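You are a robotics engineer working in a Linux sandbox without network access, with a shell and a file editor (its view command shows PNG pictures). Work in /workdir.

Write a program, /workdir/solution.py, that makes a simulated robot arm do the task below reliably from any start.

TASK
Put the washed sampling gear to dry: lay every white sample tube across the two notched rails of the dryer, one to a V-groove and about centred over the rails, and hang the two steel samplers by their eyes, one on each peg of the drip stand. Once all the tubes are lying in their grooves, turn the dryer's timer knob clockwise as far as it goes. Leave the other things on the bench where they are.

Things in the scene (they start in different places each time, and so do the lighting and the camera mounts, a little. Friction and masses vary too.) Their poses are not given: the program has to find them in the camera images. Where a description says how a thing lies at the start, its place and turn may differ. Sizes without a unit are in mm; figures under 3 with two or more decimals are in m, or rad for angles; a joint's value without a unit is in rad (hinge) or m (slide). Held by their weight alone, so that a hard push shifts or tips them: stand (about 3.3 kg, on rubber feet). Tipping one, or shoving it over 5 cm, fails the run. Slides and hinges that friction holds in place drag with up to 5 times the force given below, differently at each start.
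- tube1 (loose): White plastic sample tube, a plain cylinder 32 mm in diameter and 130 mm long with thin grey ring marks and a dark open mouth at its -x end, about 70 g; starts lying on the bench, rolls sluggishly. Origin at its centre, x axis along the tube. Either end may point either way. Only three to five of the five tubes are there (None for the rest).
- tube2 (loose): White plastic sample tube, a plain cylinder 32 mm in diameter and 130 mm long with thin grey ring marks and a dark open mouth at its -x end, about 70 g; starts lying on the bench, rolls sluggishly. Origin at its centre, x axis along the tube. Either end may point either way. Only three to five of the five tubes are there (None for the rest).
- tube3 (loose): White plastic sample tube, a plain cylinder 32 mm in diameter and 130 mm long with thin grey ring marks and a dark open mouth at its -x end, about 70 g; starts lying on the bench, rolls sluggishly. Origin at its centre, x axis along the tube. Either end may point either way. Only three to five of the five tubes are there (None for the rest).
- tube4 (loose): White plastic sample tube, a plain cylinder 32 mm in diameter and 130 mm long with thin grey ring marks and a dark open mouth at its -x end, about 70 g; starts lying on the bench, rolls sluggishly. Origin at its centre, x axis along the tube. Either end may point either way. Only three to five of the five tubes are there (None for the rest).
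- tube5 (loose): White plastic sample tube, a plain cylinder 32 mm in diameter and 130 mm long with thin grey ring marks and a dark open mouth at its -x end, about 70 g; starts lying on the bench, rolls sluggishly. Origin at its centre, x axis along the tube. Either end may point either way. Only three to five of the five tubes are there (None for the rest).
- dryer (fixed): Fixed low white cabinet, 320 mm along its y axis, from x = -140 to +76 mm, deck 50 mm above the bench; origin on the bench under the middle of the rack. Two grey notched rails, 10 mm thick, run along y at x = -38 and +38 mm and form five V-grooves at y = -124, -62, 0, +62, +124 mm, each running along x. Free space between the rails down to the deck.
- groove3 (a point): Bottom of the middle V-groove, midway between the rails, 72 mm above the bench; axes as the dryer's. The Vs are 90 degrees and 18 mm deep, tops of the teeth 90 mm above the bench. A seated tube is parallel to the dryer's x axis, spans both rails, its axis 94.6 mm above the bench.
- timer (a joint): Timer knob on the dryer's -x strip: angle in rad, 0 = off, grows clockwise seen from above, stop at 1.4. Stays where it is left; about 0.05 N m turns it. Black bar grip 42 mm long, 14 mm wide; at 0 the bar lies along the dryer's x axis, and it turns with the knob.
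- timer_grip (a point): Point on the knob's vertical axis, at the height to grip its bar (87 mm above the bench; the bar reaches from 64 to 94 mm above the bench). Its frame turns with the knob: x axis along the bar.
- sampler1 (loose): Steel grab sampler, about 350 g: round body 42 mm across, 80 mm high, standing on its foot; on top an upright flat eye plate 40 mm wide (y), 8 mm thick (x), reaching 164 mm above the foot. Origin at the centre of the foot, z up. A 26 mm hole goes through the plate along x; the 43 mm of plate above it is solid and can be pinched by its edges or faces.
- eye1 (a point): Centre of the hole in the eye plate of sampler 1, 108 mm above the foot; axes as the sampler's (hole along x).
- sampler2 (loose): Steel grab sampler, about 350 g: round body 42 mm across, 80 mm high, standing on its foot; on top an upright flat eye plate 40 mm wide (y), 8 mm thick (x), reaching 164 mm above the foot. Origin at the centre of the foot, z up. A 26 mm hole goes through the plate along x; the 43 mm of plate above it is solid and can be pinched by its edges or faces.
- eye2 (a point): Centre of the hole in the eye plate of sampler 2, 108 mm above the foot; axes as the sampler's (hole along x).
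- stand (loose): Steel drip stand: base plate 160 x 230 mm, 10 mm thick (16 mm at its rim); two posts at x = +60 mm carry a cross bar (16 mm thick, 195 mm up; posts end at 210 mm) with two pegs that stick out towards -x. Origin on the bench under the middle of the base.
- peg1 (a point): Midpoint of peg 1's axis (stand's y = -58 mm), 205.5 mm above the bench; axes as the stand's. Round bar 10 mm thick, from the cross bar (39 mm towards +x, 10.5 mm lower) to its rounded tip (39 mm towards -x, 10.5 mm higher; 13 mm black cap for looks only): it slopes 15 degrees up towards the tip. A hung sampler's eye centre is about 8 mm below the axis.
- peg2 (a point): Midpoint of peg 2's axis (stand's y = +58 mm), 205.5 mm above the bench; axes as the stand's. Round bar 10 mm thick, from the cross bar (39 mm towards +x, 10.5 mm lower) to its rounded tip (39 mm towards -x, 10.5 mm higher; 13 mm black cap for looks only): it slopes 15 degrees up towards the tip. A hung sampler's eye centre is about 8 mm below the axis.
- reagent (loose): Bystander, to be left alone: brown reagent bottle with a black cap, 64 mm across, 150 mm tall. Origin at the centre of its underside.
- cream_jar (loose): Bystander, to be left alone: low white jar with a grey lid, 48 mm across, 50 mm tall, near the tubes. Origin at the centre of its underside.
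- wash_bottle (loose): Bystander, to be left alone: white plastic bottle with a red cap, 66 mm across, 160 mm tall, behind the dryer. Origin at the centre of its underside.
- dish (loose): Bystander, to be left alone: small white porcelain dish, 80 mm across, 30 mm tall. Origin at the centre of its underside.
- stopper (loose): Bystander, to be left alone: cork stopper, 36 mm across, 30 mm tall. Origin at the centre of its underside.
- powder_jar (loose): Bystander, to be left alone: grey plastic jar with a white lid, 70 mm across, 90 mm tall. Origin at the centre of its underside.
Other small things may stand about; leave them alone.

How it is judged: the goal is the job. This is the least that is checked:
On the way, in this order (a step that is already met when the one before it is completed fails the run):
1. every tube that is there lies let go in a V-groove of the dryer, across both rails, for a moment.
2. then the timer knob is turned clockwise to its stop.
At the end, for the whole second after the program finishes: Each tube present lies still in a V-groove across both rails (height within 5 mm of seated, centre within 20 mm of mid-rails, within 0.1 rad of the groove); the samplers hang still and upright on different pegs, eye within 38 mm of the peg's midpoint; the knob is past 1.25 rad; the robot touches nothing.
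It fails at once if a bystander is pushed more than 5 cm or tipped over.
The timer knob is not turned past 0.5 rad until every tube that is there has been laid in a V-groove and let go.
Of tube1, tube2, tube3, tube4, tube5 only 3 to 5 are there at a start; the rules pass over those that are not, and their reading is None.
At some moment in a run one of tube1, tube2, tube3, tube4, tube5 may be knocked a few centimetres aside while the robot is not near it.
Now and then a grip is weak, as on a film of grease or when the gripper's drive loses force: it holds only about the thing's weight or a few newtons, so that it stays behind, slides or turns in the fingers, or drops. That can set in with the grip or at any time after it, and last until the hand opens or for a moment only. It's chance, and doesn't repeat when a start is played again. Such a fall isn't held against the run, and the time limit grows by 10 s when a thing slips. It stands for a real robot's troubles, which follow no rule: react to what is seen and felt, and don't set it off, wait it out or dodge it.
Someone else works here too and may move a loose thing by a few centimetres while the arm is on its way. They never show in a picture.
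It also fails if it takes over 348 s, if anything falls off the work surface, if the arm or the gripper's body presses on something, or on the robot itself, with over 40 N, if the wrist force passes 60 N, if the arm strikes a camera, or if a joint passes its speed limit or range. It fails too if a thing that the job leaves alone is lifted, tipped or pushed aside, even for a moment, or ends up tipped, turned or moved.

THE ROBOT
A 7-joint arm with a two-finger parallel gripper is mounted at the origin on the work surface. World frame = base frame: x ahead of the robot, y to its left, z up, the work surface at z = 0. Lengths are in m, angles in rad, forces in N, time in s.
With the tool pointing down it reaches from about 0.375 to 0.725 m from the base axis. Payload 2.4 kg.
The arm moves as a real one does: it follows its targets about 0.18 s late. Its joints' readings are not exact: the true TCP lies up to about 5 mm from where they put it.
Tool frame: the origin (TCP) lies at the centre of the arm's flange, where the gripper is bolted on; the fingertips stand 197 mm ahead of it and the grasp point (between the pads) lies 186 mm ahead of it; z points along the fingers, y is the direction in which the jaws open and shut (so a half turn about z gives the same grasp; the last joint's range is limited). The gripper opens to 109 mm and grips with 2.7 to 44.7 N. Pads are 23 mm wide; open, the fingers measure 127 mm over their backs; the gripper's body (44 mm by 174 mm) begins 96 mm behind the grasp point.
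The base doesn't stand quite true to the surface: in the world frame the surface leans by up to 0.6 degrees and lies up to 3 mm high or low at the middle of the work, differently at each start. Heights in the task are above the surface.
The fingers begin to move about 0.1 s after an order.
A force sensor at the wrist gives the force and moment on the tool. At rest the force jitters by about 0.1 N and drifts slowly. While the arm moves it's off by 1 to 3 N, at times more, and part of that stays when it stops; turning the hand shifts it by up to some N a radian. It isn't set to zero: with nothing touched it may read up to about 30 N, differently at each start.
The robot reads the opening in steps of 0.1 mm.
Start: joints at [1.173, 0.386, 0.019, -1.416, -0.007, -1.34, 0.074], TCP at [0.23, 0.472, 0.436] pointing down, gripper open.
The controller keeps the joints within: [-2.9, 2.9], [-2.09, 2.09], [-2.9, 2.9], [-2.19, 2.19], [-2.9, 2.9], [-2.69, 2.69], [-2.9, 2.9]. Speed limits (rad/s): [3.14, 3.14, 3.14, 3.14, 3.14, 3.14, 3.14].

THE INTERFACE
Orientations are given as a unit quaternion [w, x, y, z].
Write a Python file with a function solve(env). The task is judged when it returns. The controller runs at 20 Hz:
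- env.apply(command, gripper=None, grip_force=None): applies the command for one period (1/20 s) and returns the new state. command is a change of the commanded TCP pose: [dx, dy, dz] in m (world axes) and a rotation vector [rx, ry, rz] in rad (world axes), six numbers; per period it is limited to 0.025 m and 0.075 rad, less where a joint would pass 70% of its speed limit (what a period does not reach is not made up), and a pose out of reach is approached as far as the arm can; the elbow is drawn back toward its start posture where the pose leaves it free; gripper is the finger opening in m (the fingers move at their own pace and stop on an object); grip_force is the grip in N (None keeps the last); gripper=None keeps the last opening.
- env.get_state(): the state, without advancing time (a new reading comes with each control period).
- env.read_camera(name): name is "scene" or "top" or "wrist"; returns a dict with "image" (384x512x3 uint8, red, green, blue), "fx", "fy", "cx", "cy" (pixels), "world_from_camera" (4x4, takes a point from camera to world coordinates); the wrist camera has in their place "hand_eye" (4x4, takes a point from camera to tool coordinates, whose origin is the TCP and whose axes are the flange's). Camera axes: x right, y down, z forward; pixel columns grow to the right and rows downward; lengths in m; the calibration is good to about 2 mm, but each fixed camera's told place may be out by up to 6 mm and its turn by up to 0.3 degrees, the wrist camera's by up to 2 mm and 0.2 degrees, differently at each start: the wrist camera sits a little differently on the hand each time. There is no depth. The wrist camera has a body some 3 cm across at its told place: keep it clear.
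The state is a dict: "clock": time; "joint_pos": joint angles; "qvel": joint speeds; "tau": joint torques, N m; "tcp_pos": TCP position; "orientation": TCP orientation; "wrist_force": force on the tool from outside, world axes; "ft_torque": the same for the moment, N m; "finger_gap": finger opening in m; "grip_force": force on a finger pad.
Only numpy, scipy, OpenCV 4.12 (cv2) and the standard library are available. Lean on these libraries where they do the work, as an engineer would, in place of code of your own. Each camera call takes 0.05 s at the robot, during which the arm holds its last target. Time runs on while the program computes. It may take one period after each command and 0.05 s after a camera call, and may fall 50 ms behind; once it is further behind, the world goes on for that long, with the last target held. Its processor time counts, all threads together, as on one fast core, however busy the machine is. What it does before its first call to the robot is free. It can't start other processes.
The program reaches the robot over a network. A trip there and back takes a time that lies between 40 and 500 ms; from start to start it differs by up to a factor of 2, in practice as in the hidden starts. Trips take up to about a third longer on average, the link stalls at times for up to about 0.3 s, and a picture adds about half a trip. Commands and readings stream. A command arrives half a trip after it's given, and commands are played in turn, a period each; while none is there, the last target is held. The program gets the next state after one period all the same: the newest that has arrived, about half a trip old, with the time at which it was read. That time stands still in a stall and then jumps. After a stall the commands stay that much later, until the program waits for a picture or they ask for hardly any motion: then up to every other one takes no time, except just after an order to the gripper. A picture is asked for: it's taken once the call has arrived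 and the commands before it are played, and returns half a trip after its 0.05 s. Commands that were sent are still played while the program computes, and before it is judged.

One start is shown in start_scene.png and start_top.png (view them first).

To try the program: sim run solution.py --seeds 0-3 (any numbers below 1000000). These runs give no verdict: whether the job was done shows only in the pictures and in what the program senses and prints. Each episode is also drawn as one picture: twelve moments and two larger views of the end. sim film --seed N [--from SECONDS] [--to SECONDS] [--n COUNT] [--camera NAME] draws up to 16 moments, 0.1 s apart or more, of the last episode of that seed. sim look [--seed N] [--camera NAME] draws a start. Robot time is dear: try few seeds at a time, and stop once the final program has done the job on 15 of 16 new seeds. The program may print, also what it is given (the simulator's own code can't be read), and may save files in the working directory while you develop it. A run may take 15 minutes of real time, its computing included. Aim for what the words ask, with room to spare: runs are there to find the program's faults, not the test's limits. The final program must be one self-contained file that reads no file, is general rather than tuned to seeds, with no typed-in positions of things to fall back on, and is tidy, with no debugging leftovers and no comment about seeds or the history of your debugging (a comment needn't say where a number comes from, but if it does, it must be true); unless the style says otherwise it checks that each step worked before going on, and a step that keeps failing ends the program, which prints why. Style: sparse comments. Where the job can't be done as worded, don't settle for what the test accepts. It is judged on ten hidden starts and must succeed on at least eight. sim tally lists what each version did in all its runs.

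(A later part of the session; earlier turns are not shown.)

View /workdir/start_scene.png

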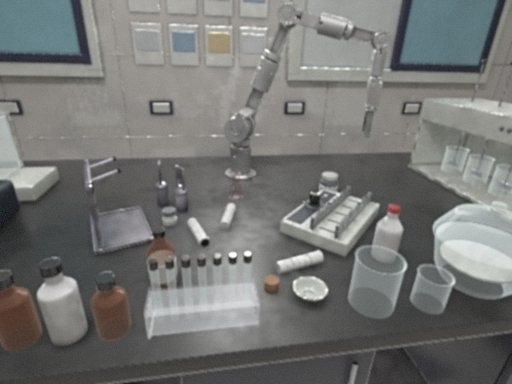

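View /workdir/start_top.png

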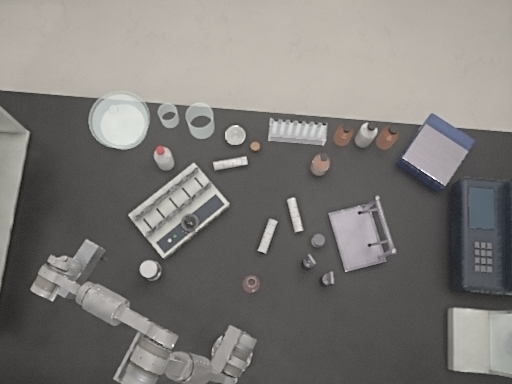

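```bash
cd /workdir; python3 -c "
import pickle,numpy as np
p,l=pickle.load(open('d/sr22.pkl','rb'))
F=np.array([s['wrist_force'] for c,k,s in l]); T=[s['clock'] for c,k,s in l]
from scipy.ndimage import median_filter
D=np.linalg.norm(F-median_filter(F,(61,1)),axis=1)
for i in np.argsort(-D)[:6]: print(T[i],D[i].round(1),F[i].round(1),l[i][2]['finger_gap'],l[i][2]['tcp_pos'].round(3))
"; sed -n '225,640p' solution.py
```

```bash
cd /workdir; sed -n '640,1000p' solution.py
```

```bash
cd /workdir; sed -n '1000,1300p' solution.py
```

```text
145.15 19.7 [ -2.  -14.3 -50.3] 0.015 [0.45  0.183 0.265]
145.1917 19.6 [ -1.9 -14.3 -50.2] 0.015 [0.45  0.183 0.265]
145.1 19.2 [ -2.3 -13.1 -50. ] 0.014875000000000001 [0.45  0.183 0.265]
145.05 18.8 [ -2.3 -13.5 -49.6] 0.014875000000000001 [0.45  0.183 0.265]
145.25 18.4 [ -2.  -14.5 -49.1] 0.015 [0.45  0.183 0.265]
145.0 17.8 [ -2.8 -13.7 -48.6] 0.014875000000000001 [0.45  0.183 0.265]
TUBE_RADIUS, TUBE_HALF, SEAT = 0.016, 0.065, 0.0946
GROOVES = np.arange(-2, 3) * 0.062
PLATE_TOP, EYE = 0.164, 0.108
PEG_SLOPE = np.array([np.cos(np.radians(15)), 0, -np.sin(np.radians(15))])
PEGS = [np.array([0.021, y, 0.2055]) for y in (-0.058, 0.058)]
PEG_HALF = 0.0404

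TUBE_PLAN = rectangle(-TUBE_HALF, TUBE_HALF, -TUBE_RADIUS, TUBE_RADIUS, 0, spacing=0.004)
DRYER_PLAN = np.vstack([rectangle(-0.140, 0.076, -0.160, 0.160, 0.050, spacing=0.01),
                        rectangle(-0.132, -0.078, -0.146, 0.146, 0.050, -1, spacing=0.01)]
                       + [rectangle(-0.024, 0.024, y - 0.0035, y + 0.0035, 0.050, -1) for y in GROOVES])
STAND_BASE = rectangle(-0.080, 0.080, -0.115, 0.115, 0.016)
STAND_PLAN = np.vstack([STAND_BASE, rectangle(0.052, 0.068, -0.1, 0.1, 0.195)])
STAND_CLOSE_PLAN = np.vstack([STAND_BASE] + [arc(peg - PEG_HALF * PEG_SLOPE, 0.006, -1, 40) for peg in PEGS])
PLATE_PLAN = rectangle(-0.004, 0.004, -0.020, 0.020, PLATE_TOP, spacing=0.002)
SAMPLER_PLAN = np.vstack([PLATE_PLAN, arc((0, 0, 0.080), 0.021, n=32)])


def tube_model(eye):
    """Origin at the tube's centre."""
    parts = [rod_outline((-0.060, 0, 0), (0.060, 0, 0), TUBE_RADIUS, eye, 1, 0.004)]
    towards = unit(eye * (0, 1, 1))
    for end in (-1, 1):
        if end * eye[0] < TUBE_HALF + 0.08 * eye[2]:
            parts.append(arc((end * TUBE_HALF, 0, 0), TUBE_RADIUS, 1, 9, towards,
                             np.cross(towards, (end, 0, 0)), span=0.9))
    return np.vstack(parts)


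def dryer_model(eye):
    return DRYER_PLAN


def stand_model(eye):
    passing = STAND_BASE[:, 0] + (eye[0] - STAND_BASE[:, 0]) * (0.195 - 0.016) / (eye[2] - 0.016)
    parts = [STAND_BASE[np.abs(passing - 0.060) > 0.012],
             rod_outline((0.060, -0.088, 0.195), (0.060, 0.088, 0.195), 0.008, eye, 0, 0.01)]
    for peg in PEGS:
        parts += [ball_outline(peg - PEG_HALF * PEG_SLOPE, 0.0061, eye, -1, 32),
                  rod_outline(peg - 0.03 * PEG_SLOPE, peg + 0.03 * PEG_SLOPE, 0.005, eye, 0, 0.004)]
    return np.vstack(parts)


def sampler_model(eye):
    return SAMPLER_PLAN


KNOB = np.array([-0.100, 0.0, 0.087])
KNOB_STOP = 1.4
POINTER_PLAN = rectangle(-0.020, -0.003, -0.0015, 0.0015, 0.094, spacing=0.001)
RING_OFFSET = 0.009
# A fallen sampler, from the middle of its body with x towards the eye: two dark rings and the foot, then hole and plate.
BODY_RADIUS, BODY_HALF = 0.021, 0.040
FALLEN_BODY_PLAN = np.vstack([band(-0.027, 0.0026, 0.030, 0.018), band(0.027, 0.0026, 0.030, 0.018),
                              line((-BODY_HALF, 0.015, 0.018), (-BODY_HALF, -0.015, 0.018), 1, 0.002)])
FALLEN_PLAN = np.vstack([FALLEN_BODY_PLAN, arc((EYE - BODY_HALF, 0, 0.006), 0.012, -1, 24),
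                         line((PLATE_TOP - BODY_HALF, -0.008, 0.006), (PLATE_TOP - BODY_HALF, 0.008, 0.006), 1, 0.0008)])
PLATE_ENDS_PLAN = np.vstack([PLATE_PLAN] + [line((-s * 0.004, -s * 0.020, PLATE_TOP), (s * 0.004, -s * 0.020, PLATE_TOP), 1, 0.0004)
                                            for s in (-1, 1)])
STRAY_HEIGHTS = np.arange(0.016, 0.13, 0.0135)
HUNG = 0.2055 - 0.008 - EYE
WORK_CENTRE, WORK_HALF = np.array([0.48, 0.0, 0.0]), (0.32, 0.62)


def ring_plan(tilt=0.0):
    """The tops of a tube's five ring marks, the tube rising by tilt towards +x."""
    c, s = np.cos(tilt), np.sin(tilt)
    return np.vstack([band(c * x - s * 0.014, 0.002, 0.024, c * 0.014 + s * x) for x in np.arange(-2, 3) * 0.018])


def fallen_model(eye):
    return np.vstack([FALLEN_BODY_PLAN, rod_outline((-BODY_HALF, 0, 0), (BODY_HALF, 0, 0), BODY_RADIUS, eye, 1, 0.003)])


def turns(period, step, around=None):
    return np.arange(0, period, step) if around is None else around + np.arange(-period, period + step / 2, step)


def on_dryer(dryer, points, margin=0.0):
    local = to_local(dryer, np.asarray(points)[..., :3])
    return (np.abs(local[..., :2] - (-0.032, 0)) < np.array([0.108, 0.160]) + margin).all(-1)


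def on_stand(stand, points, margin=0.0):
    return (np.abs(to_local(stand, np.asarray(points)[..., :3])[..., :2]) < np.array([0.080, 0.115]) + margin).all(-1)


def find_bottles(top):
    """The tall bottles, told by a red cap or by brown glass, as columns (x, y, radius, height)."""
    lab = cv2.cvtColor(top.rgb, cv2.COLOR_RGB2LAB).astype(np.float32)
    lab -= np.median(lab, axis=(0, 1))
    _, labels, stats, centres = cv2.connectedComponentsWithStats(np.uint8(lab[..., 1] > 4.5))
    found = []
    for i in np.flatnonzero((stats[:, cv2.CC_STAT_AREA] > 40) & (stats[:, cv2.CC_STAT_AREA] < 1000)):
        _, red, yellow = lab[labels == i].mean(0)
        if yellow < 1.6 * red:
            found.append((*top.point(centres[i], 0.155 if red > 13 else 0.10)[:2], 0.042, 0.16))
    return found


def distinct(found):
    """Drops each tube that overlaps a better-scoring one."""
    kept = []
    for score, pose in sorted(found, key=lambda f: -f[0]):
        axis = to_world(pose, box_points(np.linspace(-0.04, 0.04, 5), (0,), (0,)))
        if not any((np.abs(to_local(other, axis)[:, :2]) < (0.06, 0.02)).all(1).sum() > 1 for _, other in kept):
            kept.append((score, pose))
    return kept


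def tubes_by_outline(view, centre, half_size, step, least):
    found = match([view], TUBE_PLAN, centre, half_size, step, turns(np.pi, 0.07), 24, 0.02)
    return distinct([f for f in found if f[0] > least])


def tubes_by_rings(view, centre, half_size, heights):
    """Finds tubes by their ring marks, which show against white too, with their axes at one of the given heights."""
    found = [f for z in heights
             for f in match([view], ring_plan(), np.r_[centre[:2], z], half_size, 0.001, turns(np.pi, 0.1), 12, 0.012, 3)]
    print("rings", [round(f[0], 2) for f in distinct(found)[:7]])
    return [tube_from_rings(view, rings) for _, rings in distinct([f for f in found if f[0] > 0.5])]


def leaning_tube(views, guess):
    """Pose and tilt of a tube at any height, from views spaced along it."""
    results = [(*match(views, ring_plan(tilt), np.r_[guess[:2], guess[2] + z], 0.025, 0.001, turns(0.12, 0.06, guess[3]), soft=3)[0], tilt)
               for z in np.arange(-4, 8) * 0.007 for tilt in np.arange(-3, 4) * 0.14]
    score, rings, tilt = max(results, key=lambda result: result[0])
    print("leaning", score, rings, tilt)
    if score < 0.45:
        raise Fault("the stray tube is not seen again")
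    return tube_from_rings(views[-1], rings, tilt), tilt


def tube_from_rings(view, rings, tilt=0.0):
    """The marks lie nearer the closed end, which is told by the step in brightness it makes there."""
    rings = fit([view], lambda eye: ring_plan(tilt), rings, (0.0015, 0.001), 0.0003, 1.5)[0]
    slant = Rotation.from_euler("y", -tilt).as_matrix().T

    def step_at(side):
        x, y = np.meshgrid(side * (TUBE_HALF - RING_OFFSET) + np.arange(-8, 9) * 0.0005, np.linspace(-0.008, 0.008, 17))
        patch = view.sample(view.project(to_world(rings, np.dstack([x, y, np.sqrt(TUBE_RADIUS ** 2 - y ** 2)]) @ slant)))
        return np.abs(ndimage.gaussian_filter1d(patch.mean(0), 1.5, order=1, mode="nearest")).max()

    return np.r_[to_world(rings, -max((-1, 1), key=step_at) * RING_OFFSET * slant[0]), rings[3]]


def plate_in_hand(view, depth, expected, reach):
    """Where along tool x the top of the held eye plate appears. It shifts 1 mm as the plate slides down 2.2 mm."""
    step = 0.00025
    x, y = np.meshgrid(expected + np.arange(-60, 81) * step, np.linspace(-0.014, 0.014, 15))
    points = np.dstack([x, y, np.full(x.shape, depth)]) @ view.tool[:3, :3].T + view.tool[:3, 3]
    slope = ndimage.gaussian_filter1d(view.sample(view.project(points)), 1.5, axis=1, order=1, mode="nearest")
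    edge = np.sqrt(np.abs(np.median(slope, axis=0)))
    shift = x[0, 16:-16] - expected
    merit = (edge[:-32] + edge[32:]) * (1 + 0.2 * np.exp(-(shift / 0.002) ** 2)) * ((shift > -0.004) & (shift < reach))
    return expected + shift[merit.argmax()]


def fallen_sampler(view, centre, half_size):
    score, pose = match([view], FALLEN_BODY_PLAN, centre, half_size, 0.0013, turns(2 * np.pi, 0.07), soft=4)[0]
    print("fallen", score, pose)
    if score < 0.7:
        return None
    ways = [match([view], FALLEN_PLAN, pose, 0.006, 0.001, turns(0.08, 0.02, pose[3] + half), soft=4)[0] for half in (0, np.pi)]
    print("  ways", [(s, detail_at_eye(view, p)) for s, p in ways])
    _, pose = max(ways, key=lambda way: way[0] + detail_at_eye(view, way[1]))
    return fit([view], fallen_model, pose, (0.004, 0.003, 0.002), 0.0003)[0]


def detail_at_eye(view, fallen):
    x, y = np.meshgrid(EYE - BODY_HALF + np.arange(-17, 18) * 0.001, np.arange(-15, 16) * 0.001)
    pixels = view.project(to_world(fallen, np.dstack([x, y, np.full(x.shape, 0.004)])))
    slope = ndimage.gaussian_gradient_magnitude(view.sample(pixels), 1.5)
    return np.mean(slope / (slope + 2))


def bench_plan(top):
    """The top picture laid on the bench, with the world x and y of its cells."""
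    step, corner, size = 0.004, (-0.1, -0.85), (250, 250)
    x, y = np.meshgrid(*(c + step * np.arange(n) for c, n in zip(corner, size)))
    return cv2.GaussianBlur(top.plan(0.02, corner, size, step)[0], (0, 0), 1), np.dstack([x, y])


def new_things(first, top, tubes):
    """Places within reach that look different in two top pictures, tubes apart, the most changed first."""
    (before, _), (after, cells) = bench_plan(first), bench_plan(top)
    changed = np.abs(after - before - np.median(after - before)) > 14
    radius = np.linalg.norm(cells, axis=2)
    changed &= (radius > 0.23) & (radius < 0.85)
    for tube in tubes:
        changed &= (np.abs((cells - tube[:2]) @ rot_z(tube[3])[:2, :2]) > (0.075, 0.026)).any(2)
    density, places = cv2.blur(np.float32(changed), (21, 21)), []
    while len(places) < 4 and density.max() > 0.08:
        column, row = cv2.minMaxLoc(density)[3]
        places.append(np.r_[cells[row, column], 0])
        cv2.circle(density, (column, row), 28, 0, -1)
    return places


def finger_room(view, rod, radius, shifts, opening, is_solid):
    """For each grip along a lying rod, the room beside the finger on its -y and on its +y side."""
    x, y = np.meshgrid(np.arange(-90, 91) * 0.001, np.arange(-90, 91) * 0.001)
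    points = to_world(rod, np.dstack([x, y, np.full(x.shape, 0.008)]))
    pixels = view.project(points)
    flat = cv2.medianBlur(np.uint8(view.sample(pixels)), 5)
    valid = cv2.erode(np.uint8(view.sample(pixels, view.clear) > 0.99), np.ones((7, 7))) > 0
    beside = valid & (np.abs(y) > radius + 0.005)
    bench = min(np.median(flat[beside & (side * y > 0)]) for side in (-1, 1))
    own = np.median(flat[(np.abs(x) < 0.03) & (np.abs(y) < 0.008)])
    near_bright = cv2.dilate(np.uint8(beside & (flat > bench + 22)), np.ones((5, 5))) > 0
    taken = beside & ((cv2.Canny(flat, 50, 80) > 0) & near_bright | (flat > bench + max(60, 0.75 * (own - bench))))
    taken |= is_solid(points) & (np.abs(y) > radius)
    dx = np.abs(x[taken] - np.array(shifts)[:, None]) - 0.0115
    dy = np.abs(y[taken]) - opening / 2 - 0.009
    return np.array([np.maximum(dx, dy)[:, side * y[taken] > 0].min(1, initial=0.05) for side in (-1, 1)]).T


# ---------------------------------------------------------------- the arm

class Fault(Exception):
    """A step did not work."""


def box_points(xs, ys, zs):
    return np.array([(x, y, z) for x in xs for y in ys for z in zs], float)


# Points on the hand, in tool axes from the grasp point: fingers, body, camera, wrist.
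HAND = np.vstack([box_points((-0.012, 0.012), (-0.038, 0, 0.038), (0.011, -0.04)),
                  box_points((-0.022, 0.022), np.linspace(-0.087, 0.087, 7), (-0.096, -0.14)),
                  box_points((0.055, 0.088), (-0.003, 0.030), (-0.148,)),
                  box_points((-0.045, 0.045), (-0.045, 0.045), (-0.19,))])
HELD_TUBE = box_points(np.linspace(-0.075, 0.075, 5), (-0.016, 0.016), (0.016,))
HELD_SAMPLER = box_points((-0.018, 0.018), (-0.018, 0.018), (0.07, 0.15))
HELD_FALLEN = box_points(np.linspace(-0.13, 0.13, 9), (-0.021, 0.021), (0.021,))
FINGER_PRINT = box_points(np.linspace(-0.014, 0.014, 5), np.linspace(0.021, 0.036, 4), (0,))
NOTHING = np.empty((0, 3))


def hand_rotation(yaw, pitch=0.0, roll=0.0):
    """Pointing down, tool x along yaw; a positive pitch swings the fingers towards tool x."""
    return Rotation.from_euler("ZYX", [yaw, -pitch, np.pi + roll])


def hand_pose(point, yaw, pitch=0.0, roll=0.0):
    """Grasp point and angles, with the yaw counted from the arm's own bearing so that it never wraps in a move."""
    bearing = np.arctan2(point[1], point[0])
    return np.r_[point[:3], bearing + wrap(yaw - bearing), pitch, roll]


def twist(pose):
    return abs(pose[3] - np.arctan2(pose[1], pose[0]))


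def either_way(point, yaw, liked):
    """The half turn of a grasp that is nearer the liked yaw, unless the last joint has no room for it."""
    poses = [hand_pose(point, yaw + half) for half in (0, np.pi)]
    return min(poses, key=lambda p: abs(p[3] - liked) + 10 * (twist(p) > MAX_TWIST))[3]


def raised(pose, by):
    return pose + np.r_[by * UP, 0, 0, 0]


def within_reach(pose):
    """Draws a pose in or out to where the elbow is neither straight nor folded."""
    back = -(GRASP + 0.141) * hand_rotation(*pose[3:]).apply(UP)
    wrist = pose[:3] + back - 0.226 * UP
    near, far = np.sqrt(np.maximum(np.array([0.398, 0.805]) ** 2 - wrist[2] ** 2, 0.25 ** 2))
    radius = np.hypot(*wrist[:2])
    return pose + np.r_[wrist[:2] * (np.clip(radius, near, far) / radius - 1), 0, 0, 0, 0]


def out_of_reach(pose):
    return np.abs(within_reach(pose) - pose).sum()


def clearance(pose, columns, load=NOTHING):
    points = hand_rotation(*pose[3:]).apply(np.vstack([HAND, load])) + pose[:3]
    aside = np.linalg.norm(points[:, None, :2] - columns[:, :2], axis=2) - columns[:, 2]
    return np.maximum(aside, points[:, 2:] - columns[:, 3]).min()


WIDE, TUBE_OPENING, PLATE_GRIP = 0.108, 0.046, 0.148
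LEAN = np.pi / 4
ENOUGH_ROOM = 0.007
MAX_TWIST = 2.5
POSE_SCALE = np.array([1, 1, 1, 0.1, 0.1, 0.1])


class Arm:
    def __init__(self, env):
        self.env = env
        self.state = env.get_state()
        self.pose = self.measured(np.r_[0, 0, 0, np.arctan2(*self.state["tcp_pos"][1::-1]), 0, 0])
        self.trip = 0.3
        self.held_gap = None

    def measured(self, near=None):
        near = self.pose if near is None else near
        rotation = tool_rotation(self.state)
        yaw, pitch, roll = rotation.as_euler("ZYX")
        return np.r_[self.state["tcp_pos"] + GRASP * rotation.apply(UP),
                     near[3] + wrap(yaw - near[3]), -pitch, wrap(roll - np.pi)]

    def step(self, pose, **grip):
        old, new = hand_rotation(*self.pose[3:]), hand_rotation(*pose[3:])
        shift = pose[:3] - self.pose[:3] - GRASP * (new.apply(UP) - old.apply(UP))
        self.state = self.env.apply(np.r_[shift, (new * old.inv()).as_rotvec()], **grip)
        self.pose = pose
        if self.held_gap and self.state["finger_gap"] < self.held_gap - 0.008:
            self.held_gap = None
            raise Fault("it slipped out of the fingers")

    def wait(self, seconds):
        for _ in range(round(seconds * 20)):
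            self.step(self.pose)

    def glide(self, goal, speed=0.35, spin=1.2, until=None):
        """Sends a straight, smoothly ramped move. Returns False if until() stopped it."""
        start, change = self.pose, goal - self.pose
        turn = np.linalg.norm(change[3:])
        travel = np.linalg.norm(change[:3]) + GRASP * np.linalg.norm(change[4:])
        steps = int(np.ceil(20 * max(travel / speed, turn / spin, 0.05)))
        ramp = np.hanning(2 + int(np.clip(travel * 20 / steps * 30 + turn * 20 / steps * 5, 2, 10)))[1:-1]
        progress = np.cumsum(np.convolve(np.ones(steps), ramp))
        for share in progress / progress[-1]:
            self.step(start + share * change)
            if until and until():
                return False
        return True

    def settle(self, until=None):
        """Waits until the readings show the arm at rest. Returns False if until() came true first."""
        start, recent = self.state["clock"], deque([], 4)
        while self.state["clock"] < start + 2.5:
            before = self.state["clock"]
            self.step(self.pose)
            if until and until():
                return False
            if self.state["clock"] > before:
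                recent.append(self.measured() * POSE_SCALE)
            if self.state["clock"] > start + self.trip + 0.2 and len(recent) == 4 and np.ptp(recent, axis=0).max() < 0.0005:
                break
        return True

    def move(self, goal, speed=0.35, tolerance=0.004):
        rest, going_down = self.state["wrist_force"][2], goal[2] < self.pose[2] - 0.005

        def bumped():
            return going_down and self.state["wrist_force"][2] - rest > 15

        for _ in range(3):
            if not (self.glide(goal, speed, until=bumped) and self.settle(bumped)):
                self.glide(raised(self.measured(), 0.01), 0.4)
                raise Fault("the hand came down on something")
            self.pose = self.measured()
            miss = np.linalg.norm((goal - self.pose) * POSE_SCALE)
            if miss < tolerance:
                return
            speed = min(speed, 0.1)
        if miss > tolerance + 0.004:
            raise Fault("the arm cannot reach its goal")

    def wrench(self, samples=4):
        readings = []
        for _ in range(samples):
            self.step(self.pose)
            readings.append(np.r_[self.state["wrist_force"], self.state["ft_torque"]])
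        return np.mean(readings, 0)

    def creep(self, overshoot):
        """The speed at which the arm goes on by the given distance before news of a touch can stop it."""
        return overshoot / (self.trip + 0.25)

    def feel(self, goal, speed, direction, limit):
        """Moves until the force along direction has grown by limit. Returns whether it did."""
        rest = self.wrench(2)[:3]
        recent = deque([0.0], 2)

        def touched():
            recent.append((self.state["wrist_force"] - rest) @ direction)
            return min(recent) > limit or recent[-1] > 2 * limit

        if self.glide(goal, speed, until=touched) and self.settle(touched):
            return False
        self.glide(self.measured(), 0.2)
        self.settle()
        return True

    def jaws(self, opening, force=None, wait=True):
        self.held_gap = None
        self.step(self.pose, gripper=opening, grip_force=force)
        start, gaps = self.state["clock"], deque([], 4)
        while wait and self.state["clock"] < start + 4:
            before = self.state["clock"]
            self.step(self.pose)
            if self.state["clock"] > before:
                gaps.append(self.state["finger_gap"])
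            arrived = abs(self.state["finger_gap"] - opening) < 0.001
            if arrived or self.state["clock"] > start + self.trip + 0.5 and np.ptp(gaps) < 0.00025:
                break
        return self.state["finger_gap"]

    def grip(self, width, force):
        for _ in range(3):
            gap = self.jaws(0.0, force)
            if abs(gap - width) < 0.005 and self.state["grip_force"] > 0.6 * force:
                self.held_gap = gap
                return
            self.jaws(width + 0.012)
            if abs(gap - width) >= 0.005:
                raise Fault(f"the fingers closed to {gap * 1000:.0f} mm, not {width * 1000:.0f} mm")
            print("The grip feels weak; gripping again")
        raise Fault("the grip stays weak")
```

```text
        raise Fault("the grip stays weak")

    def look(self, camera="wrist"):
        before = self.state["clock"]
        shot = self.env.read_camera(camera)
        self.state = self.env.get_state()
        self.trip = 0.7 * self.trip + 0.3 * np.clip((self.state["clock"] - before - 0.05) / 1.3, 0.05, 0.7)
        return View(shot, self.state)


# ---------------------------------------------------------------- the job

class Job:
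    def __init__(self, env):
        self.arm = Arm(env)
        self.home = self.arm.pose.copy()
        self.top = self.first_top = self.arm.look("top")
        self.dryer = self.find_fixture(DRYER_PLAN, "dryer")
        self.stand = self.find_fixture(STAND_PLAN, "stand")
        self.hung = [False] * len(PEGS)
        self.filled = [False] * len(GROOVES)
        self.samplers, self.fallen, self.strays = [], [], []
        self.lost_at = None
        self.bottles = find_bottles(self.top)
        self.tubes = self.first_tubes = self.tubes_on_bench(self.top)
        self.tube_count = len(self.tubes)

    # ---- knowing where things are

    def find_fixture(self, plan, name):
        score, pose = match([self.top], plan, WORK_CENTRE, WORK_HALF, 0.005, turns(2 * np.pi, 0.04))[0]
        if score < 0.55:
            raise Fault(f"the {name} is not in the picture")
        return pose

    def tubes_on_bench(self, top, least=0.9):
        found = tubes_by_outline(top, WORK_CENTRE + TUBE_RADIUS * UP, WORK_HALF, 0.004, least)
        print("bench", [(round(s, 2), p[:2].round(2)) for s, p in found])
        return [pose for _, pose in found if not on_dryer(self.dryer, pose, 0.005)]

    def survey(self):
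        """Takes a top picture with the arm out of the way."""
        self.travel(self.home, tolerance=0.02)
        self.top = self.arm.look("top")

    def ground(self, point):
        """Height of the bench, or of the stand's base, under a point."""
        if on_stand(self.stand, point, -0.005):
            return self.stand[2] + 0.010
        span = self.stand[:2] - self.dryer[:2]
        share = np.clip((point[:2] - self.dryer[:2]) @ span / (span @ span) / 0.7, 0, 1)
        return (1 - share) * self.dryer[2] + share * self.stand[2]

    def obstacles(self):
        """Upright columns (x, y, radius, height) that cover the tall things."""
        columns = list(self.bottles) + [(*p[:2], 0.022, p[2] + PLATE_TOP) for p in self.samplers]
        columns += [(*to_world(self.stand, (0.06, y, 0))[:2], 0.014, 0.21) for y in np.linspace(-0.1, 0.1, 9)]
        for peg, hung in zip(PEGS, self.hung):
            columns += [(*to_world(self.stand, peg + (x, 0, 0))[:2], 0.012, 0.223) for x in (-0.034, -0.016, 0.002, 0.02)]
            if hung:
                columns += [(*to_world(self.stand, peg + (x, 0, 0))[:2], 0.022, HUNG + PLATE_TOP) for x in (0.01, 0.027)]
        for y, filled in zip(GROOVES, self.filled):
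            height = SEAT + TUBE_RADIUS if filled else 0.09
            columns += [(*to_world(self.dryer, (x, y, 0))[:2], 0.036, height) for x in (-0.035, 0.035)]
        return np.array(columns + [(*to_world(self.dryer, KNOB)[:2], 0.025, 0.094)])

    def locate(self, view, plan, model, guess, name, z_sigma):
        score, found = match([view], plan, guess, 0.07, 0.0025, turns(0.36, 0.024, guess[3]))[0]
        fits = [fit([view], model, start, (0.004, 0.003, 0.002, 0.002), z_sigma) for start in (found, guess)]
        pose, agreement = max(fits, key=lambda result: result[1])
        print(name, round(score, 2), round(agreement, 2), pose)
        if score < 0.3 or agreement < 0.4:
            raise Fault(f"the wrist camera does not find the {name}")
        return pose

    def locate_dryer(self):
        view = self.view_from(to_world(self.dryer, (-0.03, 0, 0)), 0.25, self.dryer[3], 0.045)
        self.dryer = self.locate(view, DRYER_PLAN, dryer_model, self.dryer, "dryer", 0.01)

    def inspect_stand(self):
        """Looks from the front, where the tops of hung samplers stand out against the bench."""
        self.arm.jaws(WIDE, wait=False)
        view = self.view_from(self.stand, 0.29, self.stand[3], 0.075, pitch=0.52)
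        self.stand = self.locate(view, STAND_CLOSE_PLAN, stand_model, self.stand, "stand", 0.006)
        for i, peg in enumerate(PEGS):
            centre = to_world(self.stand, (peg[0] + 0.029, peg[1], HUNG))
            score, pose = match([view], PLATE_ENDS_PLAN, centre, 0.010, 0.001, turns(0.4, 0.05, self.stand[3]), soft=3)[0]
            print("peg", i, round(score, 2), to_local(self.stand, pose[:3]))
            self.hung[i] = score > 0.78
        return view

    # ---- getting about

    def travel(self, *goals, load=NOTHING, floor=0.11, speed=0.35, tolerance=0.004):
        """Goes up, across by the given poses and down to the last, high enough to clear everything known."""
        arm, columns = self.arm, self.obstacles()
        legs = zip((arm.pose,) + goals, goals)
        path = [a + s * (b - a) for a, b in legs for s in np.linspace(0, 1, 3 + int(np.linalg.norm((b - a) * POSE_SCALE) / 0.015))]
        height = max(floor, min(arm.pose[2], goals[-1][2]))

        def aloft(pose):
            return within_reach(raised(pose, max(0, height - pose[2])))

        while height < 0.4 and min(clearance(raised(p, height - p[2]), columns, load) for p in path) < 0.018:
            height += 0.012
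        if arm.pose[2] < height - 0.003:
            arm.glide(aloft(arm.pose), speed)
        for goal in goals[:-1] if height < goals[-1][2] + 0.003 else goals:
            arm.glide(aloft(goal), speed)
        arm.move(goals[-1], speed, tolerance=tolerance)

    def view_from(self, point, height, yaw, short, pitch=0.0):
        """Looks with the grasp point the given distance short of a point, at the given height or as low as is safe."""
        pose = within_reach(hand_pose(np.r_[point[:2] - short * rot_z(yaw)[:2, 0], height], yaw, pitch))
        while clearance(pose, self.obstacles()) < 0.018:
            pose = within_reach(raised(pose, 0.012))
        self.travel(pose, tolerance=0.015)
        return self.arm.look()

    def lower(self, spot, load):
        self.travel(raised(spot, 0.022), load=load, speed=0.2)
        self.arm.feel(raised(spot, -0.002), self.arm.creep(0.005), UP, 2.0)

    def set_down(self, spot, load, opening):
        arm = self.arm
        self.lower(spot, load)
        arm.jaws(opening)
        arm.move(raised(arm.pose, 0.05), 0.15, tolerance=0.01)

    def persist(self, name, done, step, take_stock, patience=5):
        """Repeats a step until the work is done, taking stock after each failure."""
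        failures = 0
        while not done():
            try:
                step()
                continue
            except Fault as fault:
                failures += 1
                if failures > patience:
                    raise Fault(f"{name} keeps failing: {fault}") from None
                print(f"{name}: {fault}; trying again")
            self.lost_at = self.arm.measured()
            self.arm.jaws(max(0.05, self.arm.state["finger_gap"]))
            self.arm.move(within_reach(raised(self.arm.pose, max(0, min(0.06, 0.3 - self.arm.pose[2])))), 0.2, tolerance=0.01)
            take_stock()

    # ---- samplers

    def find_samplers(self):
        """Takes likely places from the top picture and looks there with the wrist camera."""
        self.samplers, self.fallen = [], []
        self.inspect_stand()
        found = match([self.top], SAMPLER_PLAN, WORK_CENTRE, WORK_HALF, 0.002, turns(np.pi, 0.2), 14, soft=3)
        found = [(score, pose) for score, pose in found if not on_dryer(self.dryer, pose, 0.02)][:4]
        places = [pose for score, pose in found if score > 0.76]
        if self.top is not self.first_top:
            places += new_things(self.first_top, self.top, self.first_tubes + self.tubes_on_bench(self.top))
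        print("places", [round(s, 2) for s, p in found], [p[:2] for p in places])
        for place in places + [pose for score, pose in found if score <= 0.76]:
            if len(self.samplers) + len(self.fallen) >= self.hung.count(False):
                break
            if any(np.linalg.norm(place[:2] - p[:2]) < 0.035 for p in self.samplers + self.fallen):
                continue
            place = np.r_[place[:2], self.ground(place)]
            bearing = np.arctan2(place[1], place[0])
            views = [self.view_from(place + side * rot_z(bearing)[:, 1], 0.27, bearing, 0.04) for side in (0.04, -0.04)]
            for score, pose in match(views, SAMPLER_PLAN, place, 0.13, 0.002, turns(np.pi, 0.1), 2, soft=3):
                print("cand", place, score, pose)
                if score > 0.62 and all(np.linalg.norm(pose[:2] - p[:2]) > 0.035 for p in self.samplers):
                    self.samplers.append(pose)
            if len(self.samplers) < self.hung.count(False) and self.top is not self.first_top:
                pose = fallen_sampler(views[1], place + BODY_RADIUS * UP, 0.14)
                if pose is not None and all(np.linalg.norm(pose[:2] - p[:2]) > 0.035 for p in self.fallen):
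                    self.fallen.append(pose)

    def sight_sampler(self, views, guess):
        centre = np.r_[guess[:2], self.ground(guess)]
        for score, pose in match(views, SAMPLER_PLAN, centre, 0.07, 0.0015, turns(np.pi, 0.09), 2, soft=3):
            print("sampler", round(score, 2), pose)
            if score > 0.58 and all(np.linalg.norm(pose[:2] - p[:2]) > 0.03 for p in self.samplers):
                return fit(views, sampler_model, pose, (0.003, 0.002, 0.0015), z_sigma=0.0003)[0]

    def pick_sampler(self, sampler):
        arm = self.arm
        arm.jaws(0.085, wait=False)
        for _ in range(3):
            yaw = either_way(sampler, sampler[3], hand_pose(self.stand, self.stand[3])[3])
            views = [self.view_from(sampler[:3] + side * rot_z(yaw)[:, 1], sampler[2] + 0.225, yaw, short)
                     for side, short in ((0.055, 0.04), (0, 0.01))]
            pose = self.sight_sampler(views, sampler)
            if pose is not None:
                break
        else:
            raise Fault("the wrist camera does not find the sampler")
        arm.jaws(0.060, wait=False)
        goal = hand_pose(pose[:3] + PLATE_GRIP * UP, either_way(pose, pose[3], yaw))
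        self.travel(raised(goal, 0.036), speed=0.25, tolerance=0.002)
        if arm.feel(goal, arm.creep(0.010), UP, 4.0):
            raise Fault("the fingers struck something above the sampler")
        arm.grip(0.040, 40.0)
        return pose

    def open_place(self, furthest):
        """The emptiest spot on a circle round the robot, where the hand has room to lean either way."""
        flat, cells = bench_plan(self.top)
        free = cv2.distanceTransform(255 - cv2.Canny(np.uint8(flat), 40, 70), cv2.DIST_L2, 3) * 0.004
        columns = self.obstacles()

        def room(point):
            cell = np.linalg.norm(cells - point[:2], axis=2).argmin()
            yaw = np.arctan2(point[1], point[0]) + np.pi / 2
            hand = min(clearance(hand_pose(point, yaw + half, lean), columns) for half in (0, np.pi) for lean in (-LEAN, 0, LEAN))
            return min(free.flat[cell] - 0.09, hand, 0.06)

        return max((r * rot_z(bearing)[:, 0] for bearing in np.arange(0.1, furthest, -0.1) for r in (0.42, 0.5)), key=room)

    def stand_up(self, sampler):
        """Lays a fallen sampler in an open place, grips it at a slant there and swings it upright."""
        arm, opening = self.arm, 0.064
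        arm.jaws(WIDE, wait=False)
        yaw = either_way(sampler, sampler[3], np.arctan2(sampler[1], sampler[0]))
        view = self.view_from(sampler, 0.15, yaw, 0.06)
        sampler = fallen_sampler(view, np.r_[sampler[:2], self.ground(sampler) + BODY_RADIUS], 0.07)
        if sampler is None:
            raise Fault("the wrist camera does not find the fallen sampler")
        rod = np.r_[to_world(sampler, (0.008, 0, 0)), yaw + wrap(sampler[3] - yaw, np.pi)]
        goal, spare = self.plan_grip(view, rod, BODY_RADIUS, np.linspace(-0.018, 0.018, 7), opening)
        self.grip_rod(goal, spare, BODY_RADIUS, opening, 40.0)
        along, _, above = to_local(sampler, arm.measured()[:3])
        towards_eye = np.sign(np.cos(goal[3] - sampler[3]))
        place = self.open_place(-1.45)
        place[2] = bench = self.ground(place)
        yaw = either_way(place, np.arctan2(place[1], place[0]) + np.pi / 2, goal[3])
        spot = hand_pose(place + (BODY_RADIUS + above) * UP, yaw, goal[4])
        print("open place", spot, towards_eye)
        self.lower(spot, HELD_FALLEN)
        arm.jaws(0.047)
        spot = np.r_[spot[:2], arm.pose[2] + 0.002 - above, yaw, -towards_eye * LEAN, 0]
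        arm.move(raised(spot, 0.001), 0.15, tolerance=0.003)
        arm.grip(2 * BODY_RADIUS, 40.0)
        upright = np.r_[spot[:2], bench + BODY_HALF + along, yaw, towards_eye * LEAN, 0]
        arm.glide(raised(spot, 0.06), 0.12)
        arm.move(np.r_[arm.pose[:4], upright[4:]], 0.2)
        arm.move(raised(upright, 0.010), 0.06)
        touched = arm.feel(raised(upright, -0.012), arm.creep(0.003), UP, 2.0)
        print("stood", touched, arm.measured() - upright)
        arm.jaws(0.08)
        arm.glide(arm.pose - np.r_[0.08 * hand_rotation(*upright[3:]).apply(UP), 0, 0, 0], 0.12)
        arm.move(raised(arm.pose, 0.13), 0.25, tolerance=0.01)
        self.samplers.append(np.r_[place, np.arctan2(place[1], place[0])])

    def hang_sampler(self):
        arm = self.arm
        if not self.samplers and not self.fallen:
            raise Fault("a sampler cannot be found")
        if not self.samplers:
            self.stand_up(self.fallen.pop())
        front = to_world(self.stand, (-0.06, 0, 0))
        self.samplers.sort(key=lambda p: np.linalg.norm(p[:2] - front[:2]))
        sampler = self.pick_sampler(self.samplers.pop(0))
        spot = arm.measured()
        try:
            index = self.thread(sampler)
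        except Fault:
            if arm.held_gap:
                self.set_down(spot, HELD_SAMPLER, 0.060)
            raise
        self.inspect_stand()
        if not self.hung[index]:
            raise Fault("the sampler is not on its peg")

    def thread(self, sampler):
        """Carries the gripped sampler to a free peg, slides its eye on and lets go."""
        arm = self.arm
        x, y, rise = to_local(self.stand, sampler[:3])
        index = min((i for i in (0, 1) if not self.hung[i]), key=lambda i: abs(PEGS[i][1] - y))
        grip_height = arm.measured()[2] - sampler[2]
        bench, depth = self.stand[2], GRASP - (PLATE_TOP - grip_height)
        gripped_at = plate_in_hand(arm.look(), depth, 0.0, 0.004)

        def eye_at(along):
            point = to_world(np.r_[self.stand[:2], bench, self.stand[3]], PEGS[index] + along * PEG_SLOPE)
            return hand_pose(point + (grip_height - EYE) * UP, self.stand[3])

        def look_at_grip():
            view = arm.look()
            shift = plate_in_hand(view, depth, gripped_at, 0.012) - gripped_at
            print("   in hand", round(gripped_at, 4), round(shift, 4))
            if abs(shift) > 0.0016:
                raise Fault("the sampler has slid in the fingers")
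            return view

        arm.move(raised(arm.pose, 0.014), 0.08, tolerance=0.01)
        look_at_grip()
        route = [eye_at(-0.10)]
        if x > -0.07:
            clear_of_pegs = np.r_[to_world(self.stand, (-0.08, y, 0))[:2], arm.pose[2:]]
            if abs(y) < 0.115:
                arm.glide(clear_of_pegs, 0.1)
            else:
                route.insert(0, hand_pose(clear_of_pegs, self.stand[3]))
        self.travel(*route, load=HELD_SAMPLER, floor=route[-1][2] - 0.02, speed=0.18)
        for _ in range(4):
            last, self.stand = self.stand, self.locate(look_at_grip(), STAND_CLOSE_PLAN, stand_model, self.stand, "stand", 0.003)
            if np.abs((last - self.stand) * (1, 1, 0, 0.2)).max() < 0.008:
                break
            self.travel(eye_at(-0.10), load=HELD_SAMPLER, speed=0.18)
        else:
            raise Fault("the stand is never seen twice in one place")
        arm.move(eye_at(-0.058), 0.1, tolerance=0.0015)
        try:
            look_at_grip()
            if arm.feel(eye_at(0.018), arm.creep(0.012), -rot_z(self.stand[3])[:, 0], 3.0):
                raise Fault("the sampler struck the peg")
            z = arm.measured()[2]
            if not arm.feel(raised(arm.pose, -0.018), arm.creep(0.003), UP, 2.0):
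                raise Fault("the peg does not take the sampler's weight")
            print("   lowered", z - arm.measured()[2])
        except Fault:
            if arm.held_gap:
                arm.move(eye_at(min(0.018, to_local(self.stand, arm.pose[:3])[0] - PEGS[index][0])), 0.03)
                arm.move(eye_at(-0.10), 0.04)
            raise
        arm.jaws(0.060)
        self.hung[index] = True
        arm.glide(eye_at(-0.04), 0.12)
        return index

    def take_stock_of_samplers(self):
        self.survey()
        self.find_samplers()

    # ---- tubes

    def sight_tube(self, view, guess):
        centre = np.r_[guess[:2], self.ground(guess) + TUBE_RADIUS]
        found = tubes_by_outline(view, centre, 0.12, 0.002, 0.55)
        for score, pose in sorted(found, key=lambda f: 4 * np.linalg.norm(f[1][:2] - guess[:2]) - f[0]):
            pose, agreement = fit([view], tube_model, pose, (0.005, 0.003, 0.002), z_sigma=0.0003)
            rings = match([view], ring_plan(), pose, 0.012, 0.001, [pose[3]], soft=3)[0][0]
            print("tube", round(score, 2), round(agreement, 2), round(rings, 2), pose)
            if agreement > 0.6 and rings > 0.55 and not on_dryer(self.dryer, pose):
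                return pose

    def plan_grip(self, view, rod, radius, shifts, opening, penalty=lambda pose: 0):
        """The grip nearest a lying rod's middle that leaves room for fingers, hand and camera, and the room left."""
        columns = self.obstacles()
        columns = columns[columns[:, 3] > 0.1]
        leans = [(0, 0), (-0.35, 0), (0.35, 0), (-0.6, 0), (0.6, 0), (0, -0.22), (0, 0.22)]

        def is_solid(points):
            return on_dryer(self.dryer, points) | (on_stand(self.stand, points) & ~on_stand(self.stand, rod))

        def best_grip(rod, rooms):
            options = []
            for (shift, room), flip, (pitch, roll) in product(zip(shifts, rooms), (0, np.pi), leans):
                point = to_world(rod, (shift, 0, 0.002 + 0.007 * abs(pitch) + 0.02 * abs(roll)))
                pose = hand_pose(point, rod[3] + flip, pitch, roll)
                spare = min(room - 0.02 * abs(roll), clearance(pose, columns) - 0.006, ENOUGH_ROOM - 2 * out_of_reach(pose))
                cost = 0.06 * abs(shift) + 0.005 * abs(pitch) + 0.02 * abs(roll) + 0.0004 * flip + penalty(pose)
                if twist(pose) < MAX_TWIST:
```

```text
                if twist(pose) < MAX_TWIST:
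                    options.append((spare - cost - 0.02 * (spare < 0.0005), spare, pose))
            return max(options, key=lambda option: option[0])

        rooms = finger_room(view, rod, radius, shifts, opening, is_solid)
        _, spare, pose = best_grip(rod, rooms.min(1))
        print("   spare", spare, to_local(rod, pose[:3]), pose[3:] - (rod[3], 0, 0), rooms[len(rooms) // 2])
        if spare < 0.0005:
            def promise(side):
                moved = np.r_[to_world(rod, (0, side * 0.02, 0)), rod[3]]
                return best_grip(moved, (rooms + side * np.array([0.02, -0.02])).min(1))[0]

            self.nudge(rod, radius, max((-1, 1), key=promise))
            raise Fault("there was no room for a grip")
        return pose, spare

    def nudge(self, rod, radius, side):
        """Rolls a lying rod towards one side with the shut fingertips on top of it."""
        arm, columns = self.arm, self.obstacles()
        away = side * rot_z(rod[3])[:, 1]
        point = rod[:3] + (radius + TIP - GRASP) * UP - 0.003 * away
        poses = [hand_pose(point, rod[3] + quarter * np.pi / 2, *lean)
                 for quarter in range(4) for lean in ((0, 0), (0.3, 0), (-0.3, 0), (0, 0.3), (0, -0.3))]
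        start = max(poses, key=lambda p: min(clearance(p, columns[columns[:, 3] > 0.1]), 0.015) - out_of_reach(p)
                    - 0.01 * np.abs(p[4:]).sum() - 0.001 * twist(p) - (twist(p) > MAX_TWIST))
        if clearance(start, columns[columns[:, 3] > 0.1]) < 0.005:
            return
        arm.jaws(0.0, 10.0, wait=False)
        self.travel(raised(start, 0.028), tolerance=0.002)
        arm.feel(raised(start, 0.007), arm.creep(0.008), UP, 3.0)
        if arm.feel(raised(start, -0.007), arm.creep(0.002), UP, 2.0):
            print("   nudge", arm.measured() - start)
            arm.feel(raised(arm.pose, -0.001) + np.r_[0.04 * away, 0, 0, 0], 0.02, -away, 10.0)
        arm.glide(raised(arm.pose, 0.04), 0.1)

    def grip_rod(self, goal, spare=0.0, radius=TUBE_RADIUS, opening=TUBE_OPENING, force=16.0):
        arm = self.arm
        arm.jaws(opening, wait=False)
        self.travel(goal - np.r_[0.052 * hand_rotation(goal[3], 0, goal[5]).apply(UP), 0, 0, 0], tolerance=0.002)
        if arm.feel(goal, arm.creep(0.011 if spare >= ENOUGH_ROOM else 0.005), UP, 4.0):
            print("   touched", arm.measured()[2] - goal[2])
            if arm.measured()[2] > goal[2] + 0.008:
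                raise Fault("a finger came down on something")
            arm.move(raised(arm.pose, 0.002), 0.05)
        arm.grip(2 * radius, force)

    def lay_tube(self, tube):
        self.arm.jaws(0.08, wait=False)
        for _ in range(4):
            yaw = either_way(tube, tube[3], self.dryer[3])
            view = self.view_from(tube, 0.135, yaw, 0.06)
            last, tube = tube, self.sight_tube(view, tube)
            if tube is None:
                self.find_strays(view, last, 0.08)
                if self.strays:
                    return self.fetch_stray(self.strays.pop(0))
                raise Fault("the wrist camera does not find the tube")
            if np.linalg.norm(last[:2] - tube[:2]) < 0.03 and abs(wrap(last[3] - tube[3], np.pi)) < 0.35:
                break
        else:
            raise Fault("the tube is never seen twice in one place")
        tube[3] = yaw + wrap(tube[3] - yaw, np.pi)
        goal, spare = self.plan_grip(view, tube, TUBE_RADIUS, np.linspace(-0.045, 0.045, 19), TUBE_OPENING,
                                     lambda pose: 0.003 * (self.free_groove(pose[4]) is None))
        self.grip_rod(goal, spare)
        along, _, above = to_local(np.r_[tube[:3], goal[3]], self.arm.measured()[:3])
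        self.seat_tube(along, above, goal[4])

    def seat_pose(self, index, along, above, pitch):
        return hand_pose(to_world(self.dryer, (along, GROOVES[index], SEAT + above)), self.dryer[3], pitch)

    def free_groove(self, pitch, along=0.0):
        """The furthest empty groove that the hand can reach at the given pitch."""
        return max((i for i, filled in enumerate(self.filled)
                    if not filled and not out_of_reach(self.seat_pose(i, along, 0.04, pitch))), default=None)

    def groove_of(self, tube):
        """The groove that a tube lies in, or None."""
        x, y, _ = to_local(self.dryer, tube[:3])
        index = int(np.abs(GROOVES - y).argmin())
        if abs(x) < 0.035 and abs(y - GROOVES[index]) < 0.013 and abs(wrap(tube[3] - self.dryer[3], np.pi)) < 0.13:
            return index

    def dryer_top(self, points):
        """Height of the highest thing of the dryer's under any of the points."""
        x, y, _ = to_local(self.dryer, points).T
        deck = on_dryer(self.dryer, points)
        from_knob = np.hypot(x - KNOB[0], y)
        laid = (np.abs(x) < TUBE_HALF) & (np.abs(y[:, None] - GROOVES[self.filled]) < TUBE_RADIUS).any(1)
        parts = ((deck, 0.050), (from_knob < 0.035, 0.056), (deck & (np.abs(np.abs(x) - 0.038) < 0.006), 0.090),
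                 (from_knob < 0.022, 0.094), (laid, SEAT + TUBE_RADIUS))
        return self.dryer[2] + max([height for under, height in parts if under.any()], default=0.0)

    def fetch_stray(self, tube):
        """Takes up a tube that lies off-centre in a groove, or on or against something, and lays it properly."""
        index = self.groove_of(tube)
        if index is not None:
            x = to_local(self.dryer, tube[:3])[0]
            grip = np.clip(x, -0.015, 0.015)
            self.grip_rod(self.seat_pose(index, grip, 0.002, 0))
            self.filled[index] = False
            return self.seat_tube(grip - x, 0.002, 0, index)
        self.arm.jaws(WIDE, wait=False)
        tube[3] = either_way(tube, tube[3], self.dryer[3])
        views = [self.view_from(tube, tube[2] + 0.125, tube[3], short) for short in (-0.025, 0.06)]
        tube, tilt = leaning_tube(views, tube)
        options = []
        for shift in np.linspace(-0.04, 0.04, 17):
            centre = to_world(tube, (shift * np.cos(tilt), 0, shift * np.sin(tilt)))
            floors = [self.dryer_top(to_world(np.r_[centre, tube[3]], side * FINGER_PRINT)) for side in (-1, 1)]
            above = max(-0.002, max(floors) + 0.018 - centre[2])
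            options.append((max(above, 0.002) + 0.05 * abs(shift), above, shift, centre, floors))
        _, above, shift, centre, floors = min(options, key=lambda option: option[0])
        print("   stray", to_local(self.dryer, tube[:3]), above, shift, floors)
        if above > 0.009:
            self.nudge(tube, TUBE_RADIUS, 1 if floors[0] > floors[1] else -1)
            raise Fault("there was no room for a grip")
        goal = hand_pose(centre + above * UP, tube[3], tilt)
        if out_of_reach(goal) or clearance(goal, np.array(self.bottles + [(0, 0, 0, 0)])) < 0.01:
            goal[4] = 0
        self.grip_rod(goal, opening=TUBE_OPENING + 0.002)
        self.seat_tube(shift, self.arm.measured()[2] - centre[2], goal[4] - tilt)

    def seat_tube(self, along, above, pitch, index=None):
        """Lays the held tube in a groove. It is level at this pitch, gripped along and above its centre."""
        arm, load = self.arm, HELD_TUBE + (-along, 0, 0)
        index = self.free_groove(pitch, along) if index is None else index
        if index is None:
            place = self.open_place(-0.9)
            yaw = either_way(place, np.arctan2(place[1], place[0]) + np.pi / 2, arm.pose[3])
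            self.set_down(hand_pose(place + (self.ground(place) + TUBE_RADIUS + above) * UP, yaw, pitch), load, TUBE_OPENING)
            raise Fault("no groove was in reach with that grip")
        over_a_rail = abs(along) > 0.018
        seat = self.seat_pose(index, along, above + (0.007 if over_a_rail else 0.0015), pitch)
        route = [raised(seat, 0.012)]
        if not on_dryer(self.dryer, arm.pose):
            route.insert(0, hand_pose(to_world(self.dryer, (along, -0.17, 0)), self.dryer[3], pitch))
        self.travel(*route, load=load, floor=0.13, speed=0.3, tolerance=0.002)
        touched = arm.feel(seat, arm.creep(0.006), UP, 2.5)
        print("   seat", index, touched, (arm.measured() - seat)[:3])
        arm.jaws(0.044)
        self.filled[index] = True
        arm.glide(raised(arm.pose, 0.045), 0.2)

    def inspect_rack(self):
        """Notes which grooves hold a well-laid tube, and the tubes on the dryer that are not well laid."""
        self.arm.jaws(WIDE, wait=False)
        view = self.view_from(self.dryer, 0.22, self.dryer[3], 0.075)
        self.filled, self.strays = [False] * len(GROOVES), []
        for tube in tubes_by_rings(view, self.dryer, 0.16, [self.dryer[2] + SEAT]):
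            index = self.groove_of(tube)
            print("rack", to_local(self.dryer, tube[:3]), index)
            if index is not None:
                self.filled[index] = True
                if abs(to_local(self.dryer, tube[:3])[0]) > 0.009:
                    self.strays.append(tube)
        return view

    def find_strays(self, view, place, half_size):
        found = tubes_by_rings(view, place, half_size, self.ground(place) + STRAY_HEIGHTS)
        self.strays = [tube for tube in found if self.groove_of(tube) is None]

    def take_stock_of_tubes(self):
        self.survey()
        self.tubes = self.tubes_on_bench(self.top)
        view = self.inspect_rack()
        if self.strays or sum(self.filled) + len(self.tubes) >= self.tube_count:
            return
        panel = to_world(self.dryer, (-0.09, 0, 0))
        self.find_strays(self.view_from(panel, 0.23, self.dryer[3], 0.06), panel, 0.19)
        if not self.strays:
            self.find_strays(view, self.dryer, 0.17)
        self.strays = [tube for tube in self.strays if on_dryer(self.dryer, tube, 0.04)]
        if not self.strays and not self.tubes:
            for place in self.tubes_on_bench(self.top, 0.6)[:3] + ([] if self.lost_at is None else [self.lost_at]):
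                self.find_strays(self.view_from(place, 0.17, np.arctan2(place[1], place[0]), 0.06), place, 0.15)
                if self.strays:
                    return

    def tubes_done(self):
        return not self.tubes and not self.strays and sum(self.filled) >= self.tube_count

    def next_tube(self):
        if self.strays:
            self.fetch_stray(self.strays.pop(0))
        elif self.tubes:
            self.lay_tube(min(self.tubes, key=lambda p: np.linalg.norm(p[:2] - self.dryer[:2])))
            self.tubes = self.tubes_on_bench(self.arm.look("top"))
            if self.tubes:
                return
        else:
            raise Fault("a tube cannot be found")
        self.take_stock_of_tubes()

    # ---- timer

    def knob_angle(self):
        knob = np.r_[to_world(self.dryer, KNOB)[:2], self.dryer[2]]
        view = self.view_from(knob, 0.15, self.dryer[3], 0.04)
        score, pose = match([view], POINTER_PLAN, knob, 0.003, 0.0007, self.dryer[3] - np.arange(-0.2, 1.7, 0.02))[0]
        print("knob", score, to_local(self.dryer, pose[:3]), self.dryer[3] - pose[3])
        if score < 0.5:
            raise Fault("the knob's pointer is not seen")
        return np.clip(self.dryer[3] - pose[3], 0, KNOB_STOP)

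    def turn_timer(self):
        arm = self.arm
        arm.jaws(0.028, wait=False)
        goal = hand_pose(to_world(self.dryer, KNOB), self.dryer[3] - self.knob_angle())
        self.travel(raised(goal, 0.026), tolerance=0.002)
        if arm.feel(goal, arm.creep(0.008), UP, 5.0):
            raise Fault("the fingers struck the knob")
        arm.grip(0.014, 20.0)
        rest = arm.wrench()[5]
        goal[3] = hand_pose(goal, self.dryer[3])[3] - KNOB_STOP - 0.07
        arm.glide(goal, spin=0.4, until=lambda: arm.state["ft_torque"][2] - rest > 0.5)
        arm.settle()
        torque = arm.wrench()[5] - rest
        print("   torque", torque)
        arm.jaws(0.022)
        arm.glide(raised(arm.pose, 0.04), 0.1)
        if self.knob_angle() < KNOB_STOP - 0.08 or torque < 0.3:
            raise Fault("the knob is not at its stop")
        self.timer_set = True

    def run(self):
        self.locate_dryer()
        self.find_samplers()
        self.persist("hanging the samplers", lambda: all(self.hung), self.hang_sampler, self.take_stock_of_samplers)
        print("t", self.arm.state["clock"])
        self.tubes = self.tubes_on_bench(self.arm.look("top")) or self.tubes
        self.persist("laying the tubes", self.tubes_done, self.next_tube, self.take_stock_of_tubes, 7)
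        print("t", self.arm.state["clock"])
        self.timer_set = False
        self.persist("setting the timer", lambda: self.timer_set, self.turn_timer, self.locate_dryer, 3)
        self.inspect_rack()


def solve(env):
    try:
        Job(env).run()
    except Fault as fault:
        print("Stopped:", fault)
```

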